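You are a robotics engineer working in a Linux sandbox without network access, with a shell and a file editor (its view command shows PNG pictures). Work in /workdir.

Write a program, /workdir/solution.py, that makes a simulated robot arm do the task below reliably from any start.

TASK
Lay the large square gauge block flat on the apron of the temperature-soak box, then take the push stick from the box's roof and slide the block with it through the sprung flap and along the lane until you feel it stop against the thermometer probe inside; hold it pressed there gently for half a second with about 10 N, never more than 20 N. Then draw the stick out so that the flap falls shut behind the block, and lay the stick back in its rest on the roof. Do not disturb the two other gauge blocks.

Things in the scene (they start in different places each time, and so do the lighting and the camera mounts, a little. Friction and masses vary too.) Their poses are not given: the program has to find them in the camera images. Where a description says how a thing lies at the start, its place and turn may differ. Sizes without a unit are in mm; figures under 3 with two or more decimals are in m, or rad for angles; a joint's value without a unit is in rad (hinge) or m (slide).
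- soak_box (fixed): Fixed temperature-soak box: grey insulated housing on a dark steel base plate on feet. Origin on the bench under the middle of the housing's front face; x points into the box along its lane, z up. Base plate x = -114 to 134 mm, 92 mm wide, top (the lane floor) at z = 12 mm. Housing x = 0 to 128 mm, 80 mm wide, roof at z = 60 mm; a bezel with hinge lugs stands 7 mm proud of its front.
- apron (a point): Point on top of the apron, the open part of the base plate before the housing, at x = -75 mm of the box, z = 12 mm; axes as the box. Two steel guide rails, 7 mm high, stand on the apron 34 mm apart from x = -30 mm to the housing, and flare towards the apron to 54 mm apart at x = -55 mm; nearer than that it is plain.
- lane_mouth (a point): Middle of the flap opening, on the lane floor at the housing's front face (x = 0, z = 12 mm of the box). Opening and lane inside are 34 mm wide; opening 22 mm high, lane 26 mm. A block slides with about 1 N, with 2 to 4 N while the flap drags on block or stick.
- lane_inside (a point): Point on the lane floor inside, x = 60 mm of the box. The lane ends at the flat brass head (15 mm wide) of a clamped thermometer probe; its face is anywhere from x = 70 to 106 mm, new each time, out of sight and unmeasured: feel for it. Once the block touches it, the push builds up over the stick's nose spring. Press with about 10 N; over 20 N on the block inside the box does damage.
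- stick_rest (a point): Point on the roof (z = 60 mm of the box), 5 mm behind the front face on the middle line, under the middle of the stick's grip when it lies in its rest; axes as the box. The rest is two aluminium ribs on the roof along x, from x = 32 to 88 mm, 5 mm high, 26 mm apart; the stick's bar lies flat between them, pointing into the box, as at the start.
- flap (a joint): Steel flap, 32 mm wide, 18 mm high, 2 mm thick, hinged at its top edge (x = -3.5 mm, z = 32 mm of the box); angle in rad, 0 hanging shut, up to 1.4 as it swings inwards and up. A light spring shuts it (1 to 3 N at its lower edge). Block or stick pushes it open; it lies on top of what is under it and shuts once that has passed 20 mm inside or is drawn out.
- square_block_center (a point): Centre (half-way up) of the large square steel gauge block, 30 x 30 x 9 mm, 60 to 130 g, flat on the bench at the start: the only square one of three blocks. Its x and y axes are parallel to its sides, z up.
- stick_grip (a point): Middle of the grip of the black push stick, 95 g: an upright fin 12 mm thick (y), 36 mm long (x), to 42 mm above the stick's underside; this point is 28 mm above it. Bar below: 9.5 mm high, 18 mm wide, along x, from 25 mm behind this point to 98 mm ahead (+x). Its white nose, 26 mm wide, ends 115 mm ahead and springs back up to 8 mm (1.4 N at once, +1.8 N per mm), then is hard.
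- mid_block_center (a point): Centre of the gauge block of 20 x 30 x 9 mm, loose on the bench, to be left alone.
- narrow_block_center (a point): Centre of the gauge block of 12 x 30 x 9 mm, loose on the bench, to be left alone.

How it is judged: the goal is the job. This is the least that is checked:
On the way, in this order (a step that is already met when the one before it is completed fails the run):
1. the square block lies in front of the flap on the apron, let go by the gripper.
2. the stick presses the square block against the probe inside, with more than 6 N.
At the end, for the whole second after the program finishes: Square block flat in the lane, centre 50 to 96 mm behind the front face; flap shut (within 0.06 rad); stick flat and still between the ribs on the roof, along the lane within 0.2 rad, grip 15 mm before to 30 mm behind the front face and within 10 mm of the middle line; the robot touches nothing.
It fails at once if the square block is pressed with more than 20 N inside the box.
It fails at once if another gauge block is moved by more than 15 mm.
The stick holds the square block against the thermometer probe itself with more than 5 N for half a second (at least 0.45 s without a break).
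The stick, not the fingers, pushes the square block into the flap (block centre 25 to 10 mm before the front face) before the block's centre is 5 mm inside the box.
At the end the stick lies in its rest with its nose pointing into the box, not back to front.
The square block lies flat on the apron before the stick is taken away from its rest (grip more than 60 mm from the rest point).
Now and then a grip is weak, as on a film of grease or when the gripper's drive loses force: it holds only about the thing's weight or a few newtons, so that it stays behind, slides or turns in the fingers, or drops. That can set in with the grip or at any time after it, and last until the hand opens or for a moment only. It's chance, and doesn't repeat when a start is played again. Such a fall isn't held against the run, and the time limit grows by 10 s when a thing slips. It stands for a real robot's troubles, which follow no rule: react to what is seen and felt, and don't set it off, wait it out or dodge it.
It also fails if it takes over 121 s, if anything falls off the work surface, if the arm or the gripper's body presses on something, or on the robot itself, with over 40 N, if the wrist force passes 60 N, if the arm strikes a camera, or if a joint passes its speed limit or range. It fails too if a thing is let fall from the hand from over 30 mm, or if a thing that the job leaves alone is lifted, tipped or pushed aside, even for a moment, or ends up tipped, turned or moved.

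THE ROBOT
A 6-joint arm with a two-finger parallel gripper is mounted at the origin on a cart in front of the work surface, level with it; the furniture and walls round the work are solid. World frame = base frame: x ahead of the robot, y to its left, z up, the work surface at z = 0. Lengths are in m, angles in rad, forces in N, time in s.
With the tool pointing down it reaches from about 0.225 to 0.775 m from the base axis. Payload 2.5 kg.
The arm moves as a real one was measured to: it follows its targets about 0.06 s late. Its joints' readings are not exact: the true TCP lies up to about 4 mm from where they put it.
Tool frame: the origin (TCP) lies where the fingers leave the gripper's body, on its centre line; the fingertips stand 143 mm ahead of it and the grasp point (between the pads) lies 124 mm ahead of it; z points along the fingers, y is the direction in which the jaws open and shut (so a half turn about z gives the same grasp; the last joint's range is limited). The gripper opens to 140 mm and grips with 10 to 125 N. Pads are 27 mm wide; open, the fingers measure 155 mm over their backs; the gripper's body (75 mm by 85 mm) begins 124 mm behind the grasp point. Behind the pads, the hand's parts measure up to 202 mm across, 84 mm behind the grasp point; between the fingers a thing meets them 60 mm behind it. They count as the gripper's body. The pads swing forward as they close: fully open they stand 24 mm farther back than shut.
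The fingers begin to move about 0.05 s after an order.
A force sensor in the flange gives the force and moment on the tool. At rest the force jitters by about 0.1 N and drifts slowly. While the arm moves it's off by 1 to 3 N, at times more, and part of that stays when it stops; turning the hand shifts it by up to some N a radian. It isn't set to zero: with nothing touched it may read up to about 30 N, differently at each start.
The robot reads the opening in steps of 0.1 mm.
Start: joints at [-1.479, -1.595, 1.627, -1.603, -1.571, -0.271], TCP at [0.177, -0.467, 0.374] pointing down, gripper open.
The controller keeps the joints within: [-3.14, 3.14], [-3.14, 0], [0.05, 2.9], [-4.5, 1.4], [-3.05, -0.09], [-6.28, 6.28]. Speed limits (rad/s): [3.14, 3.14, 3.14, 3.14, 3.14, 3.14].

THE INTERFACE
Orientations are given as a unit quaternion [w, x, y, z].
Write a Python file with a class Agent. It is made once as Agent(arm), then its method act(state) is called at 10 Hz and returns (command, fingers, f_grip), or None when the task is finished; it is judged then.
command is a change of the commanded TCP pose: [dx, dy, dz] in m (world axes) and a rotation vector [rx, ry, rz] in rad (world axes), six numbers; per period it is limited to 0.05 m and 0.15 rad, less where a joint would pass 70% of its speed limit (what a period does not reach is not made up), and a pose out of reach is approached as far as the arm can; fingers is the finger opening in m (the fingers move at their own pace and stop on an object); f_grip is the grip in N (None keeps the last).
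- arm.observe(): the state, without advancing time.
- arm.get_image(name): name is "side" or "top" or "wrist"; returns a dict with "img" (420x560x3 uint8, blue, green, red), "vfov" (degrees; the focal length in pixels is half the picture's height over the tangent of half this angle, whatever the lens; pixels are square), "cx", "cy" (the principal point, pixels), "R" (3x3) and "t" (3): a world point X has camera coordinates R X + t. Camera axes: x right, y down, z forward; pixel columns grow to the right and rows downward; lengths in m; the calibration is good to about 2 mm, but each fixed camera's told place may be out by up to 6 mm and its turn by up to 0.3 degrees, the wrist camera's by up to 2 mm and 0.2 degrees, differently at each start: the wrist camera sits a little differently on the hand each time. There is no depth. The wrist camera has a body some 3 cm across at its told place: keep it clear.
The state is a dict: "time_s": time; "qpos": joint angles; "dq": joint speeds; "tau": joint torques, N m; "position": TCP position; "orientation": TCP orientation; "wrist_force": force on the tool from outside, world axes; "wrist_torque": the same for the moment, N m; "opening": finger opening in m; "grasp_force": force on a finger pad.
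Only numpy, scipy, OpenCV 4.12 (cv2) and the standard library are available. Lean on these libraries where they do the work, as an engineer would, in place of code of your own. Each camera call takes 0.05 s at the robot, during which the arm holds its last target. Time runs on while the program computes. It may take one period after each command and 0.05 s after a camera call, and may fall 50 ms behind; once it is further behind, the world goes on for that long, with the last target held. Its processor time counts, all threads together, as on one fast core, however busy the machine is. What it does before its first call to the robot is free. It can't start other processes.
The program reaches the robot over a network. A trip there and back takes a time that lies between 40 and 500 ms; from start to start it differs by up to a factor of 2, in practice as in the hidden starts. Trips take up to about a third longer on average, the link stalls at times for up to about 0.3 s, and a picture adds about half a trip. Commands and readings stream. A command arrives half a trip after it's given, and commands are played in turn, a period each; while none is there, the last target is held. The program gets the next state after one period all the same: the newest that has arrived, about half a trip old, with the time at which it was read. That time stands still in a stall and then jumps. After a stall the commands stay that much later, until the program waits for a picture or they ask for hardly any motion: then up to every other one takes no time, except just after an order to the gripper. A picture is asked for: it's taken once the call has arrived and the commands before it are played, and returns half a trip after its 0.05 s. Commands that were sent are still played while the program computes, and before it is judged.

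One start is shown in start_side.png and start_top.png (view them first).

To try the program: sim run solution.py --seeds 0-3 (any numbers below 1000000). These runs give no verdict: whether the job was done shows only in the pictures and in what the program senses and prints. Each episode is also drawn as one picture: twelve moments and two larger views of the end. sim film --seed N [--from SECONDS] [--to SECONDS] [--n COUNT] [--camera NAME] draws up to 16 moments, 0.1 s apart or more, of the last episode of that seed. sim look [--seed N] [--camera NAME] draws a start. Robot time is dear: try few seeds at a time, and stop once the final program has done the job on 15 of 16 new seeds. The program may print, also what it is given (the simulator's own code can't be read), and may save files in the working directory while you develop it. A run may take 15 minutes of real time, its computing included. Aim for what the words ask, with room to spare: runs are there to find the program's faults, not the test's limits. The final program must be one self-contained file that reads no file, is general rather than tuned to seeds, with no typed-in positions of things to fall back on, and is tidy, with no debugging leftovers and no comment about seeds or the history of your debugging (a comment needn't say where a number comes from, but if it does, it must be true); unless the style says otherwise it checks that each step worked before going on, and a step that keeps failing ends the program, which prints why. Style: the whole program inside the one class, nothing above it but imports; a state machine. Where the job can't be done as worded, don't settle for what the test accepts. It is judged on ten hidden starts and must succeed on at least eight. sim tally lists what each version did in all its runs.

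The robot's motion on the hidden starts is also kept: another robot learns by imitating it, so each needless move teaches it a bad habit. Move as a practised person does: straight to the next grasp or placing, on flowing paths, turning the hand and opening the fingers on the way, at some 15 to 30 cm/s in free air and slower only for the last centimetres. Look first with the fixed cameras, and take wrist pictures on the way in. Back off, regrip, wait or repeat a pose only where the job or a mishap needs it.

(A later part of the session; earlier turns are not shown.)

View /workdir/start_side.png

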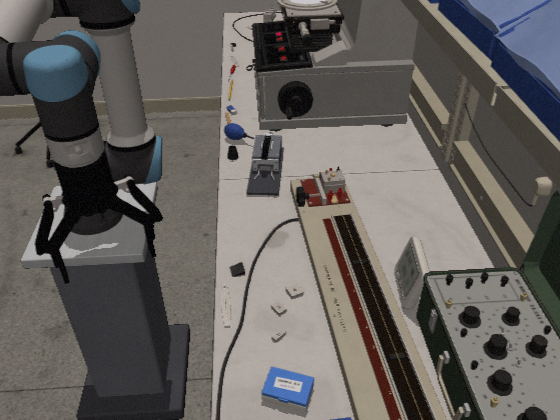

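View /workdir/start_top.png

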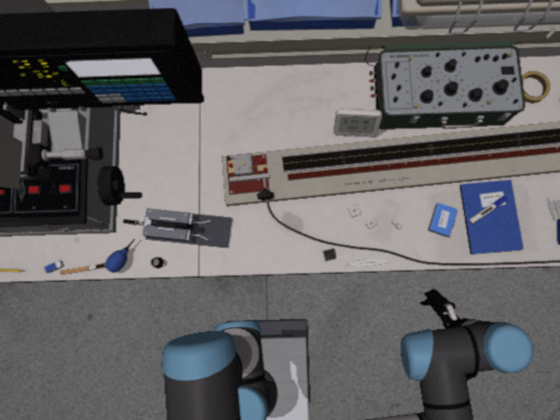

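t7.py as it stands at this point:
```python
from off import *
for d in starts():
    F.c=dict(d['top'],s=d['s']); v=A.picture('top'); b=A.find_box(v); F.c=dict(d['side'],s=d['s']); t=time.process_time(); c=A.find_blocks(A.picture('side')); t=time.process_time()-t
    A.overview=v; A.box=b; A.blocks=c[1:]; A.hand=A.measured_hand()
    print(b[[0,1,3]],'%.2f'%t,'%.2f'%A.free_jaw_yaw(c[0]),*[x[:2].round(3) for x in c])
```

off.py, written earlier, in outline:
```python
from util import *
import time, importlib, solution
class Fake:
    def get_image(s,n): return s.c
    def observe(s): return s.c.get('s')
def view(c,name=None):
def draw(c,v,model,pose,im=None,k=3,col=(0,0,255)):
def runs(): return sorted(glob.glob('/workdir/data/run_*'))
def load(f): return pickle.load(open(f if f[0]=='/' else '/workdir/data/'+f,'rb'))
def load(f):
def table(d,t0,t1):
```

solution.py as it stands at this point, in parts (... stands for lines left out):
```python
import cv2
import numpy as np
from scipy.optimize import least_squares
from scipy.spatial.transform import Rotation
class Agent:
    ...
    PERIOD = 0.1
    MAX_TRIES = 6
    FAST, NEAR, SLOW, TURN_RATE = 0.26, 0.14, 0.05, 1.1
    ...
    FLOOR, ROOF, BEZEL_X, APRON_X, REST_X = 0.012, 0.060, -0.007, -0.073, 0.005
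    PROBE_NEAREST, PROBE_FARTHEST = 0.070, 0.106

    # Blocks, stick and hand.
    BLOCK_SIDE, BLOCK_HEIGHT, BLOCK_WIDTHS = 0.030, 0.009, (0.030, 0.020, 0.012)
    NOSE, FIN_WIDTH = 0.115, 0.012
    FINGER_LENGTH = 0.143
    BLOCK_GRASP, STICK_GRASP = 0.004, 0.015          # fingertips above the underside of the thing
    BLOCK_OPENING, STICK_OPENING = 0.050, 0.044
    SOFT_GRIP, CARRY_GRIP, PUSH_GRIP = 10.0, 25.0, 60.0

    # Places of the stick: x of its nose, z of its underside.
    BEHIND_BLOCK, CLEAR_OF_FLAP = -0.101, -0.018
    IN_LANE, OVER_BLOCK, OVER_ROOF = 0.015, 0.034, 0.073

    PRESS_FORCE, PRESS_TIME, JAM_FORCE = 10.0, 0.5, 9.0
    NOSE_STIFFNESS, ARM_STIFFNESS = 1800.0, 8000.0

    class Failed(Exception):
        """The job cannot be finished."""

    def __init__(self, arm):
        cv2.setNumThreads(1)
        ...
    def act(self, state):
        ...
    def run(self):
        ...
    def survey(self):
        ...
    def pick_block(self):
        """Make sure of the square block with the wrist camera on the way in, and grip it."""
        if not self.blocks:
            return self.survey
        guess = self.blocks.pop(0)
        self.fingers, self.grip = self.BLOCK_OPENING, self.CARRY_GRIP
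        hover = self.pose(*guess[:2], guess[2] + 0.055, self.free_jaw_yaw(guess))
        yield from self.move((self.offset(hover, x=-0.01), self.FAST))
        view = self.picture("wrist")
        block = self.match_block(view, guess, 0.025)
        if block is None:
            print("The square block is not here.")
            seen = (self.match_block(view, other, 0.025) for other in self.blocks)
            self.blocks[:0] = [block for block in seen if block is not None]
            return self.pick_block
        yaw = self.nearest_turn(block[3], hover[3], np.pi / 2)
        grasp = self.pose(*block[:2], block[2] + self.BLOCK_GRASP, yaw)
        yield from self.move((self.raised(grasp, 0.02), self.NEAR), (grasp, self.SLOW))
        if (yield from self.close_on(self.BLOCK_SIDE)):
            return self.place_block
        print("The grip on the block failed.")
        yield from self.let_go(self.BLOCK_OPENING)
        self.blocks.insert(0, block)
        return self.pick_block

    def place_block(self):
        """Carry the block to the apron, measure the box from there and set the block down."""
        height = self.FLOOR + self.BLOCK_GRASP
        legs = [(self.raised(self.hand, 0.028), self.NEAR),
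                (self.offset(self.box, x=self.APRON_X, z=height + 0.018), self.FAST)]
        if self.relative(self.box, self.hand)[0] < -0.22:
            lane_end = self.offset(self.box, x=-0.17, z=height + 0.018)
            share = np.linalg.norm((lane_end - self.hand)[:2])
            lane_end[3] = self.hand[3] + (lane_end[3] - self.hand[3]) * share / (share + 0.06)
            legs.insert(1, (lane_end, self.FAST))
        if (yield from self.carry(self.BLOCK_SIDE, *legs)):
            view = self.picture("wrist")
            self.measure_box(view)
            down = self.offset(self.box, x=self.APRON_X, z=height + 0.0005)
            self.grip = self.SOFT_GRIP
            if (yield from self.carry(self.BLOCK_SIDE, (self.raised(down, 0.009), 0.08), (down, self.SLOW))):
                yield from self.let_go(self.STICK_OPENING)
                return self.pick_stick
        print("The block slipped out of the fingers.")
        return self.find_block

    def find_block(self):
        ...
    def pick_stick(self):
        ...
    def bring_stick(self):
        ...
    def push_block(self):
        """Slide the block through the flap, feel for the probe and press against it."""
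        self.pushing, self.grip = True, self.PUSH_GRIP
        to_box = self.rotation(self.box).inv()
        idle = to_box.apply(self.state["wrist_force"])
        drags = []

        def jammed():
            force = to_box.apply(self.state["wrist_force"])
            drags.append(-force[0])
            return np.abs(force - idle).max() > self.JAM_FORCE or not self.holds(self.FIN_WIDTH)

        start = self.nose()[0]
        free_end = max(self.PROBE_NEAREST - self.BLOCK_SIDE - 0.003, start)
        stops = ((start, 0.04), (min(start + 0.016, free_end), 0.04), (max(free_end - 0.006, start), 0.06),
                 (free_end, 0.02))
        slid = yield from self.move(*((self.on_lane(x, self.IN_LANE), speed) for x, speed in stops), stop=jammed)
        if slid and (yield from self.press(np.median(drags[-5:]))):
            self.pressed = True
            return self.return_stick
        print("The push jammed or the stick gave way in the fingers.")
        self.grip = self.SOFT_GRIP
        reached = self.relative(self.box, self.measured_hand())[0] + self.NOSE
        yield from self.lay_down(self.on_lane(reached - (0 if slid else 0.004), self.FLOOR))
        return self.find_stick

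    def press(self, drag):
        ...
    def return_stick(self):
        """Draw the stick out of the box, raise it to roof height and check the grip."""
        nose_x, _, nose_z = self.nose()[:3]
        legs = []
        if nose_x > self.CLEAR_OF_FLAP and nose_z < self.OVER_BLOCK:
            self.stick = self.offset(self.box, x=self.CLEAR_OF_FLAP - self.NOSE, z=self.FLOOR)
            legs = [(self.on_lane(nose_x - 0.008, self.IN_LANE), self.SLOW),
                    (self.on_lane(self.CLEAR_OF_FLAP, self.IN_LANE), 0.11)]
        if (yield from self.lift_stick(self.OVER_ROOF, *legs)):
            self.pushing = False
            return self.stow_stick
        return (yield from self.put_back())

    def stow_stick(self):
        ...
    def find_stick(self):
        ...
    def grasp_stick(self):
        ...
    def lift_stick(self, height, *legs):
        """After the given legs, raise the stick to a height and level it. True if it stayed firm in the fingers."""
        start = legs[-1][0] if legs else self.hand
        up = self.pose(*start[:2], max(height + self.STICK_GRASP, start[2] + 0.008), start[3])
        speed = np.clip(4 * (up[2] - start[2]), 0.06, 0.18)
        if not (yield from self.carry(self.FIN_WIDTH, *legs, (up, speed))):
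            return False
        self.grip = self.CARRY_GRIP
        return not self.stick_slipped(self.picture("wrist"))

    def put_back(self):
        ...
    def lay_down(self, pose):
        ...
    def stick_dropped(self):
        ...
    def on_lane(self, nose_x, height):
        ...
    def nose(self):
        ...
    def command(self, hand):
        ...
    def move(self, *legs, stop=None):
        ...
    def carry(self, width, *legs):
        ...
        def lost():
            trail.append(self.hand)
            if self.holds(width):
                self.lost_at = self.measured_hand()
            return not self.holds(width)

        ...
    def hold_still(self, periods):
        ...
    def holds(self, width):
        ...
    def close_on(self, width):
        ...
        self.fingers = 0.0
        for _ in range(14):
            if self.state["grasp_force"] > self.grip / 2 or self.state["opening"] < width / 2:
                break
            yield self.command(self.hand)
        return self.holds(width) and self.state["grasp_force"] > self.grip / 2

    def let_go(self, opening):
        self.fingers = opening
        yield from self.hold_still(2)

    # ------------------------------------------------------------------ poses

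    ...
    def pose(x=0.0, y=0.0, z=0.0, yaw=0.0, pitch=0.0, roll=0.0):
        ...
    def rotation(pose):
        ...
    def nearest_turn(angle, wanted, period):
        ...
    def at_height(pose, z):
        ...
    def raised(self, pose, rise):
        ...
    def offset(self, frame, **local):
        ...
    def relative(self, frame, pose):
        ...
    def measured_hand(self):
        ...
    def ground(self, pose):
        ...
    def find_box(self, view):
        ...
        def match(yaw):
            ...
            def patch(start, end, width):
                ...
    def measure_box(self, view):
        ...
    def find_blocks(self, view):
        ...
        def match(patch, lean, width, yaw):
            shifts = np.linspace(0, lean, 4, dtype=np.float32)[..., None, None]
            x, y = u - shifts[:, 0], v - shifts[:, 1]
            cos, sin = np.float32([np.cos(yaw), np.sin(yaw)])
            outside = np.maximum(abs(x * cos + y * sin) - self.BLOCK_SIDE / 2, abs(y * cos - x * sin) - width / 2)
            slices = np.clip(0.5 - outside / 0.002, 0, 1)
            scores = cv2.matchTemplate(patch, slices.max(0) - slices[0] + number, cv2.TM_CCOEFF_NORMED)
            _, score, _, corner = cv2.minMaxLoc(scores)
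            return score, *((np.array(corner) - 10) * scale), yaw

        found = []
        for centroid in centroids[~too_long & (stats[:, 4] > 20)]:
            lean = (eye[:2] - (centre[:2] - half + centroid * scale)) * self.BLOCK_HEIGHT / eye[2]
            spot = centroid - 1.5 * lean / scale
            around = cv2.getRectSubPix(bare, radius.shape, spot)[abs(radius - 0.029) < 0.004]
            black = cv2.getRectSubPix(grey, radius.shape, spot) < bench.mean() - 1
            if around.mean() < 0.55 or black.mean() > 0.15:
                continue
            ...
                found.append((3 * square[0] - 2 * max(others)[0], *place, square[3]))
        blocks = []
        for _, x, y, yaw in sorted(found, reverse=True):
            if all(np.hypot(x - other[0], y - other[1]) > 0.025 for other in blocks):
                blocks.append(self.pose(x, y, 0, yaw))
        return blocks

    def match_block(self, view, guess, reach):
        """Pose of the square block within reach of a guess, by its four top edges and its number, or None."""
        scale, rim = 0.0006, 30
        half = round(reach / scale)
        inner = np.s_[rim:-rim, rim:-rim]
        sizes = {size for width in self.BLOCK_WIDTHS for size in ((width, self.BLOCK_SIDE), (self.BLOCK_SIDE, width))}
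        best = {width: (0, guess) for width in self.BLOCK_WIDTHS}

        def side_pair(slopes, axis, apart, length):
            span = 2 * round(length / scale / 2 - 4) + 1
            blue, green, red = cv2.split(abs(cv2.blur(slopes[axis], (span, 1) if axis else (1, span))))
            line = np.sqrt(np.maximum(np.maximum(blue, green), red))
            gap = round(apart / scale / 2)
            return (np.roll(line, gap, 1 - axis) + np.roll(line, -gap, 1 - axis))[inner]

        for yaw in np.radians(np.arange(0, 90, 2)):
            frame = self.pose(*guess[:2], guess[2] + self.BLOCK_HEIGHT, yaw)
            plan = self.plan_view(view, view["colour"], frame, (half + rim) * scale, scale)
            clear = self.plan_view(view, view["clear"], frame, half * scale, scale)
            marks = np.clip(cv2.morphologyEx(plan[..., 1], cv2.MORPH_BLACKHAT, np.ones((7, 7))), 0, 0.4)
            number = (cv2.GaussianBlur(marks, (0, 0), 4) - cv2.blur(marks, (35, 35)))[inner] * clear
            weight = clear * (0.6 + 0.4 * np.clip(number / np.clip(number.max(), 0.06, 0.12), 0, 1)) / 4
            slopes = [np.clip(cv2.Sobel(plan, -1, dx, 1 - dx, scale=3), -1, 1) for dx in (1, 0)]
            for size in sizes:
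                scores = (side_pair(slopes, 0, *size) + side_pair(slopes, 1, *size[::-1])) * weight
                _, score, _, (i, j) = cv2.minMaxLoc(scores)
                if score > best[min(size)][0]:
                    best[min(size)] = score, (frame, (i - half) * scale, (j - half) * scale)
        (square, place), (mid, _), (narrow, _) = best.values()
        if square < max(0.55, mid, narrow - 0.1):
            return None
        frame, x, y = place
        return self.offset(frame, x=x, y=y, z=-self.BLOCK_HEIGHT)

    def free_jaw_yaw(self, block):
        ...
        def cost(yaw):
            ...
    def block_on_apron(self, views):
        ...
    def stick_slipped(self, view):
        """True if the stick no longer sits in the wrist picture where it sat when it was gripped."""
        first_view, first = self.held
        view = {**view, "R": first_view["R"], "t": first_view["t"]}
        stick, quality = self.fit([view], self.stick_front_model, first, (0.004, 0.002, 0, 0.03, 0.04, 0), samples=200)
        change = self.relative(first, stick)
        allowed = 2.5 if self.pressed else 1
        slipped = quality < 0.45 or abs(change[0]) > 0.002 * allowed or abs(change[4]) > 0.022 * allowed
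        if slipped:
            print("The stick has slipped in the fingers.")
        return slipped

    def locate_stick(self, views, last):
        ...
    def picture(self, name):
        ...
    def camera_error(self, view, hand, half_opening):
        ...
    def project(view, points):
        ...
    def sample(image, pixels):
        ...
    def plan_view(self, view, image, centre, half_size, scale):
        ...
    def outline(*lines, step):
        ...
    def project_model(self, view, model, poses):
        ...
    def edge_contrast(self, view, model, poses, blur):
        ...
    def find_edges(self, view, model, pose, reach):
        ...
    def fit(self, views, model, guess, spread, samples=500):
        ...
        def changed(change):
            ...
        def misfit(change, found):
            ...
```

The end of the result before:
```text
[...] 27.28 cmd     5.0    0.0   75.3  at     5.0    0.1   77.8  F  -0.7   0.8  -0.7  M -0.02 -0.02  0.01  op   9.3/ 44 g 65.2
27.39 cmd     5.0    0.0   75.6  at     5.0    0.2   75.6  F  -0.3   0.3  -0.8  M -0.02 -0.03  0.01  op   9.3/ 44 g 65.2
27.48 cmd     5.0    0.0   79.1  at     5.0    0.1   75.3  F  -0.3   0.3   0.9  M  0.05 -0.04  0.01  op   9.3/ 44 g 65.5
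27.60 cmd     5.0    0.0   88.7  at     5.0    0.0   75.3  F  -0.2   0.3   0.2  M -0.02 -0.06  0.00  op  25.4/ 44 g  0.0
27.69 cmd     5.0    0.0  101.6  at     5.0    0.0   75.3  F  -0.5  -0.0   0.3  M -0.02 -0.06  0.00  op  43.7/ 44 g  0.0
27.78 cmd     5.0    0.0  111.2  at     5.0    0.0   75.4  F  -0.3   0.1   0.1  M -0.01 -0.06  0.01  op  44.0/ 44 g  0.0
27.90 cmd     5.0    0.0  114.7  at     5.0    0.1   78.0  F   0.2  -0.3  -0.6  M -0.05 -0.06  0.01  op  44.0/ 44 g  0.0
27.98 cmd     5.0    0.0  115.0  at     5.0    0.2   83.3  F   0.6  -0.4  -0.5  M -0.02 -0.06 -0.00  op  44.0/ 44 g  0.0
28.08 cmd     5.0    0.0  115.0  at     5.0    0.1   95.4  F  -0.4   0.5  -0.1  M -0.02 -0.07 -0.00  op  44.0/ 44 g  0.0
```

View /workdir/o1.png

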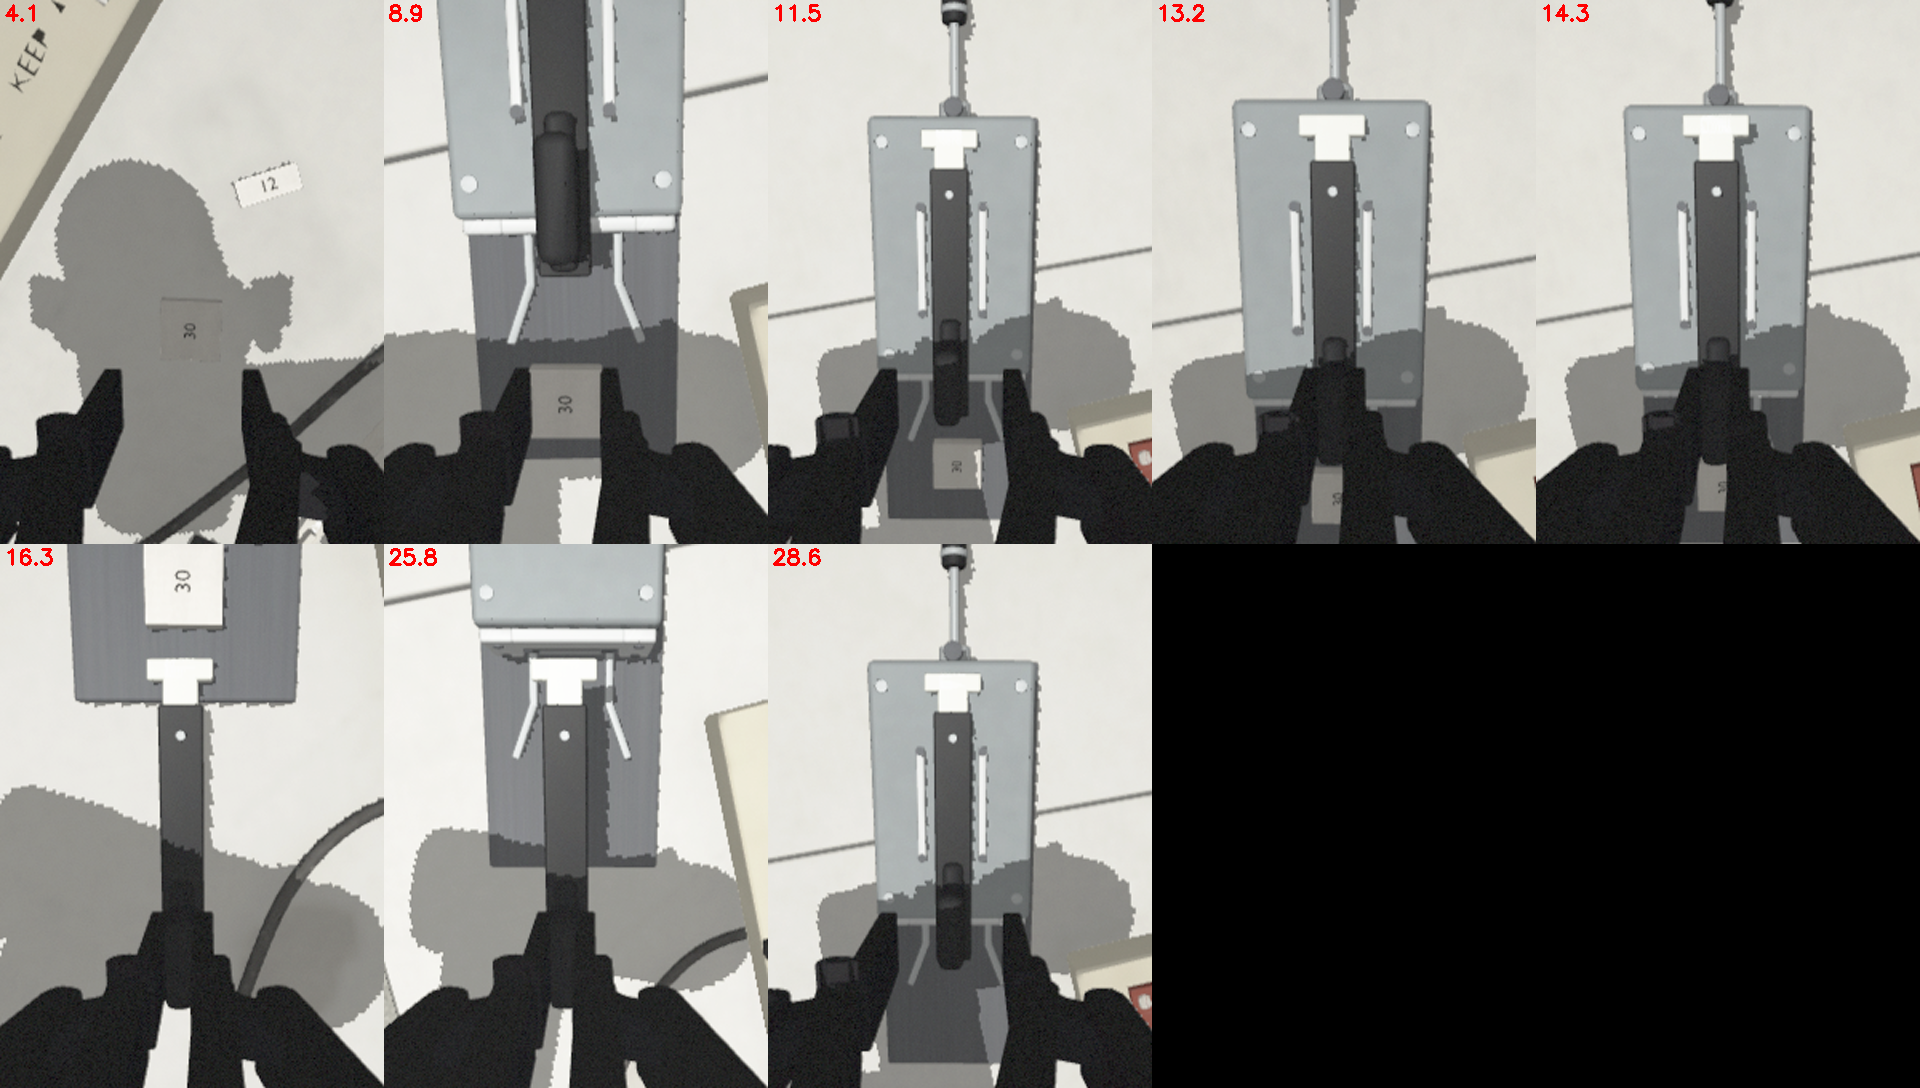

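```bash
cd /workdir; python3 - <<'E'
s=open('solution.py').read()
def R(a,b,n=1):
    global s
    assert s.count(a)>=1,a
    s=s.replace(a,b)
R("SOFT_GRIP, CARRY_GRIP, PUSH_GRIP = 10.0, 25.0, 60.0","SOFT_GRIP, BLOCK_GRIP, CARRY_GRIP, PUSH_GRIP = 10.0, 16.0, 25.0, 55.0")
R("NOSE_STIFFNESS, ARM_STIFFNESS = 1800.0, 8000.0","NOSE_STIFFNESS, ARM_STIFFNESS, PAD_STIFFNESS = 1800.0, 8000.0, 25000.0")
R("self.BLOCK_OPENING, self.CARRY_GRIP","self.BLOCK_OPENING, self.BLOCK_GRIP")
R("            self.grip = self.SOFT_GRIP\n            if (yield from self.carry(self.BLOCK","            if (yield from self.carry(self.BLOCK")
R('''        self.grip = self.SOFT_GRIP
        reached''','''        reached''')
R('''        self.grip = self.SOFT_GRIP
        if not (yield from self.carry(self.FIN_WIDTH, (self.on_lane(nose_x, self.OVER_ROOF), 0.2),
                                      (self.on_lane(nose_x, self.ROOF + 0.0003), 0.04))):''','''        self.soften_grip()
        if not (yield from self.carry(self.FIN_WIDTH, (self.on_lane(nose_x, self.OVER_ROOF), 0.2),
                                      (self.on_lane(nose_x, self.ROOF + 0.0003), 0.04))):''')
R('''        self.grip = self.SOFT_GRIP
        yield from self.move((pose''','''        self.soften_grip()
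        yield from self.move((pose''')
R("        self.grip = self.CARRY_GRIP\n        return not","        return not")
R('''    def let_go(self''','''    def soften_grip(self):
        """Ease the fingers apart until the thing can slide in them before it presses hard on anything."""
        if self.state["grasp_force"] > self.SOFT_GRIP:
            self.fingers = self.state["opening"] + (self.state["grasp_force"] - self.SOFT_GRIP) / self.PAD_STIFFNESS

    def let_go(self''')
R('''            legs = [(self.on_lane(nose_x - 0.008, self.IN_LANE), self.SLOW),
                    (self.on_lane(self.CLEAR_OF_FLAP, self.IN_LANE), 0.11)]''','''            # The flap's edge snags on the nose, so that stretch is taken slowly.
            stops = ((0.030, 0.08), (0.008, 0.04), (self.CLEAR_OF_FLAP, 0.1))
            legs = [(self.on_lane(x, self.IN_LANE), speed) for x, speed in stops if x < nose_x]''')
R('''            if around.mean() < 0.55 or black.mean() > 0.15:
                continue''','''            if around.mean() < 0.55 or not self.on_bare_bench(centre[:2] - half + spot * scale):
                continue''')
R('''            black = cv2.getRectSubPix(grey, radius.shape, spot) < bench.mean() - 1
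''','')
R('''    def match_block(''','''    def on_bare_bench(self, place):
        """True if, seen from the top camera, nothing much darker than the bench stands at a place."""
        plan = self.plan_view(self.overview, self.overview["colour"], self.pose(*place), 0.06, 0.003)
        bench = np.percentile(plan, 75, axis=(0, 1))
        return np.mean((bench - plan[13:28, 13:28]).max(2) > 0.5) < 0.08

    def match_block(''')
R("max(0.55, mid, narrow - 0.1)","max(0.48, mid, narrow - 0.1)")
R('''        allowed = 2.5 if self.pressed else 1
        slipped = quality < 0.45 or abs(change[0]) > 0.002 * allowed or abs(change[4]) > 0.022 * allowed
''','''        slipped = quality < 0.45 or abs(change[0]) > (0.004 if self.pressed else 0.002) or abs(change[4]) > 0.06
''')
open('solution.py','w').write(s)
E
sed -i 's/v=A.picture(.top.);/v=A.overview=A.picture("top");/' t7.py; python3 t7.py
cat > t8.py <<'E'
from off import *
import sys
src=open('solution.py').read().replace('        if square < max(','        self.sc=np.array([square,mid,narrow])\n        if square < max('); ns={}; exec(src,ns); A=ns['Agent'](F)
for f in runs()[int(sys.argv[1]):]:
    d=load(f); P=d['pic']; A.camera_shift=None
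    F.c=P[0]; A.overview=A.picture('top'); F.c=P[1]; C=A.find_blocks(A.picture('side')); F.c=P[2]; v=A.picture('wrist')
    print(f[-12:],*['%s%s'%('+' if A.match_block(v,c,.025) is not None else '-',A.sc.round(2)) for c in C])
E
python3 t8.py 0; python3 mkdev.py; sim run dev.py --seeds 20-23
```

```text
[0.455  0.11   1.5708] 0.35 -0.52 [ 0.488 -0.328] [0.545 0.15 ] [0.374 0.331] [0.683 0.176] [ 0.503 -0.445] [0.454 0.337] [ 0.55  -0.389]
[0.49   0.12   1.3614] 0.36 0.52 [ 0.509 -0.314] [0.569 0.158] [ 0.466 -0.46 ] [0.729 0.156] [0.681 0.187] [ 0.516 -0.226] [ 0.365 -0.392]
[0.44   0.105  1.3614] 0.38 -0.26 [ 0.494 -0.316] [ 0.513 -0.239] [0.684 0.196] [0.513 0.167] [0.732 0.169] [0.561 0.167] [ 0.371 -0.39 ] [ 0.525 -0.465]
[0.455 0.105 1.501] 0.36 -0.26 [ 0.494 -0.388] [ 0.478 -0.311] [0.686 0.176] [0.41  0.448] [ 0.53  -0.326]
[0.46   0.175  1.4312] 0.40 -0.26 [ 0.49  -0.463] [0.55  0.163] [ 0.477 -0.327] [0.366 0.349] [ 0.549 -0.279] [0.398 0.466]
[0.445  0.08   1.3614] 0.29 0.00 [ 0.5   -0.248] [ 0.507 -0.49 ] [0.679 0.18 ] [ 0.787 -0.228] [0.486 0.328] [ 0.454 -0.321]
[0.475  0.105  1.4312] 0.29 0.79 [ 0.507 -0.348] [ 0.524 -0.423] [ 0.39 -0.2 ] [ 0.462 -0.411] [0.51  0.375]
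[0.48   0.15   1.3963] 0.31 -0.52 [ 0.491 -0.277] [0.408 0.159] [ 0.492 -0.439] [ 0.788 -0.22 ] [0.679 0.195] [ 0.472 -0.372]
[0.46   0.155  1.5359] 0.49 -0.39 [ 0.458 -0.391] [0.392 0.147] [0.557 0.145] [0.68  0.171] [ 0.525 -0.287] [ 0.476 -0.458]
[0.485  0.12   1.5359] 0.34 0.79 [ 0.514 -0.204] [0.394 0.162] [ 0.493 -0.312] [0.676 0.194] [ 0.787 -0.216] [ 0.513 -0.416] [0.472 0.383]
[0.455  0.135  1.3963] 0.27 0.00 [ 0.447 -0.425] [ 0.491 -0.351] [ 0.386 -0.193] [ 0.522 -0.265]
[0.455  0.145  1.3614] 0.30 0.13 [ 0.474 -0.325] [ 0.537 -0.236] [ 0.506 -0.458] [0.683 0.197] [ 0.39  -0.199]
21941.27.pkl +[0.86 0.74 0.77] -[0 0 0] -[0 0 0] -[0.6  0.61 0.72] -[0 0 0]
21993.13.pkl +[0.87 0.74 0.78] -[0 0 0] -[0 0 0] -[0.61 0.62 0.72] -[0 0 0]
22209.06.pkl +[0.8  0.73 0.77] -[0 0 0] -[0 0 0] -[0.39 0.44 0.61] -[0 0 0] -[0 0 0] -[0.47 0.49 0.62] -[0.33 0.34 0.38] -[0 0 0] -[0 0 0]
22219.95.pkl +[0.75 0.51 0.61] -[0 0 0] -[0 0 0] -[0 0 0] -[0.19 0.25 0.28]
22220.12.pkl +[0.83 0.64 0.68] -[0.46 0.51 0.57] -[0 0 0] -[0.06 0.08 0.1 ] -[0.4  0.54 0.78]
536.2709.pkl +[0.74 0.65 0.73] -[0 0 0] -[0 0 0] -[0 0 0] -[0.57 0.59 0.7 ] -[0 0 0] -[0 0 0]
536.3252.pkl +[0.63 0.53 0.57] -[0 0 0] -[0 0 0] -[0 0 0] -[0 0 0] -[0 0 0] -[0.43 0.6  0.98] -[0 0 0]
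seed 20: stopped at 7.05 s: the force at the wrist passed 60 N (7.05 s, 1.16 s of it while the program computed)
  peaks (forces smoothed over 0.04 s; joint_speed as a share of its limit): {'wrist_N': 69.33, 'joint_speed': 0.24}
  printed:
    run_1799222633.3205.pkl
    0.0 survey
    1.4 pick_block
    5.3   fit fingers -1.1 -0.0 -0.0  0.000 0.000 q=1.00 (0.01s)
    5.3   match 0.30 0.35 0.46
    The square block is not here.
    5.3   match 0.00 0.00 0.00
    5.3   match 0.00 0.00 0.00
    5.3   match 0.32 0.37 0.48
    5.3   match 0.40 0.42 0.52
    5.3 pick_block
seed 21: ran (29.63 s, 0.76 s of it while the program computed)
  peaks (forces smoothed over 0.04 s; joint_speed as a share of its limit): {'wrist_N': 10.65, 'joint_speed': 0.26}
  printed:
    run_1799222633.2491.pkl
    0.0 survey
    1.5 pick_block
    4.0   fit fingers -0.6 0.4 -0.0  0.000 0.000 q=1.00 (0.01s)
    4.0   match 0.81 0.75 0.79
    5.7 place_block
    9.0   fit box -3.2 3.2 1.7  -0.008 0.000 q=0.97 (0.07s)
    10.0 pick_stick
    11.6   fit block -0.2 0.0 0.0  -0.002 0.000 q=1.00 (0.01s)
    11.6   fit stick_front 3.7 0.2 0.0  0.017 0.000 q=1.00 (0.02s)
    13.3   fit stick_front 0.0 -0.4 0.0  0.003 -0.003 q=1.00 (0.03s)
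    13.3 bring_stick
    14.4   fit stick_front -0.0 -0.0 0.0  0.000 0.001 q=1.00 (0.02s)
    16.5   fit stick_front -0.0 0.0 0.0  -0.000 0.000 q=1.00 (0.02s)
    16.5   fit block 0.6 -1.5 0.0  0.002 0.000 q=1.00 (0.01s)
    16.5 push_block
    Pressed with 9.3 N, the nose 67 mm inside the box.
    22.9 return_stick
    25.4   fit stick_front -0.0 0.0 0.0  -0.001 -0.013 q=0.99 (0.01s)
    25.4 stow_stick
    28.2   fit stick_front -0.1 -0.7 0.0  0.005 0.000 q=1.00 (0.02s)
    Done: the block was pressed against the probe and the stick is back in its rest.
seed 22: ran (27.65 s, 0.99 s of it while the program computed)
  peaks (forces smoothed over 0.04 s; joint_speed as a share of its limit): {'wrist_N': 20.9, 'joint_speed': 0.3}
  printed:
    run_1799222633.2883.pkl
    0.0 survey
    1.6 pick_block
    4.0   fit fingers -1.6 -0.0 -0.0  0.000 0.000 q=1.00 (0.01s)
    4.0   match 0.78 0.66 0.70
    5.7 place_block
    8.3   fit box 7.0 -4.6 0.0  0.024 0.000 q=0.94 (0.07s)
    9.2 pick_stick
    10.7   fit block 0.6 0.3 0.0  -0.002 0.000 q=1.00 (0.01s)
    10.7   fit stick_front 3.7 2.4 0.0  -0.018 0.000 q=1.00 (0.02s)
    12.3   fit stick_front -0.0 -0.4 0.0  0.006 -0.004 q=1.00 (0.02s)
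    12.3 bring_stick
    13.4   fit stick_front -0.0 0.1 0.0  -0.003 0.006 q=1.00 (0.02s)
    15.4   fit stick_front -0.9 -0.0 0.0  -0.001 0.036 q=1.00 (0.01s)
    15.4   fit block 0.5 -0.9 0.0  0.005 0.000 q=1.00 (0.01s)
    15.4 push_block
    Pressed with 9.8 N, the nose 60 mm inside the box.
    21.2 return_stick
    23.5   fit stick_front -1.4 -0.1 0.0  -0.001 0.024 q=0.98 (0.01s)
    23.5 stow_stick
    26.2   fit stick_front -0.1 -1.3 0.0  0.004 0.000 q=1.00 (0.02s)
    Done: the block was pressed against the probe and the stick is back in its rest.
seed 23: ran (27.57 s, 0.84 s of it while the program computed)
  peaks (forces smoothed over 0.04 s; joint_speed as a share of its limit): {'wrist_N': 17.02, 'joint_speed': 0.28}
  printed:
    run_1799222633.3860.pkl
    0.0 survey
    1.3 pick_block
    3.6   fit fingers -2.5 0.2 -0.0  0.000 0.000 q=1.00 (0.01s)
    3.6   match 0.80 0.66 0.65
    5.1 place_block
    8.0   fit box 16.9 -0.9 1.7  0.032 0.000 q=0.95 (0.06s)
    9.1 pick_stick
    10.5   fit block -0.7 0.3 0.0  0.004 0.000 q=0.90 (0.02s)
    10.5   fit stick_front 2.6 -0.4 0.0  0.003 0.000 q=1.00 (0.02s)
    12.1   fit stick_front 0.0 -0.3 0.0  -0.003 -0.043 q=1.00 (0.02s)
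    12.1 bring_stick
    13.1   fit stick_front 0.0 -0.2 -0.0  0.001 0.004 q=1.00 (0.02s)
    15.0   fit stick_front -1.1 0.2 0.0  -0.002 0.040 q=1.00 (0.01s)
    15.0   fit block 1.3 -1.7 0.0  -0.002 0.000 q=1.00 (0.01s)
    15.0 push_block
    Pressed with 9.7 N, the nose 67 mm inside the box.
    21.2 return_stick
    23.6   fit stick_front -1.5 -0.2 0.1  0.002 0.035 q=1.00 (0.01s)
    23.6 stow_stick
    26.2   fit stick_front -0.0 -0.7 0.0  -0.001 0.000 q=1.00 (0.02s)
    Done: the block was pressed against the probe and the stick is back in its rest.
seed 20 drawn, picture: /workdir/pics/film_30_20.png
seed 21 drawn, picture: /workdir/pics/film_30_21.png
seed 22 drawn, picture: /workdir/pics/film_30_22.png
seed 23 drawn, picture: /workdir/pics/film_30_23.png
4 run
```

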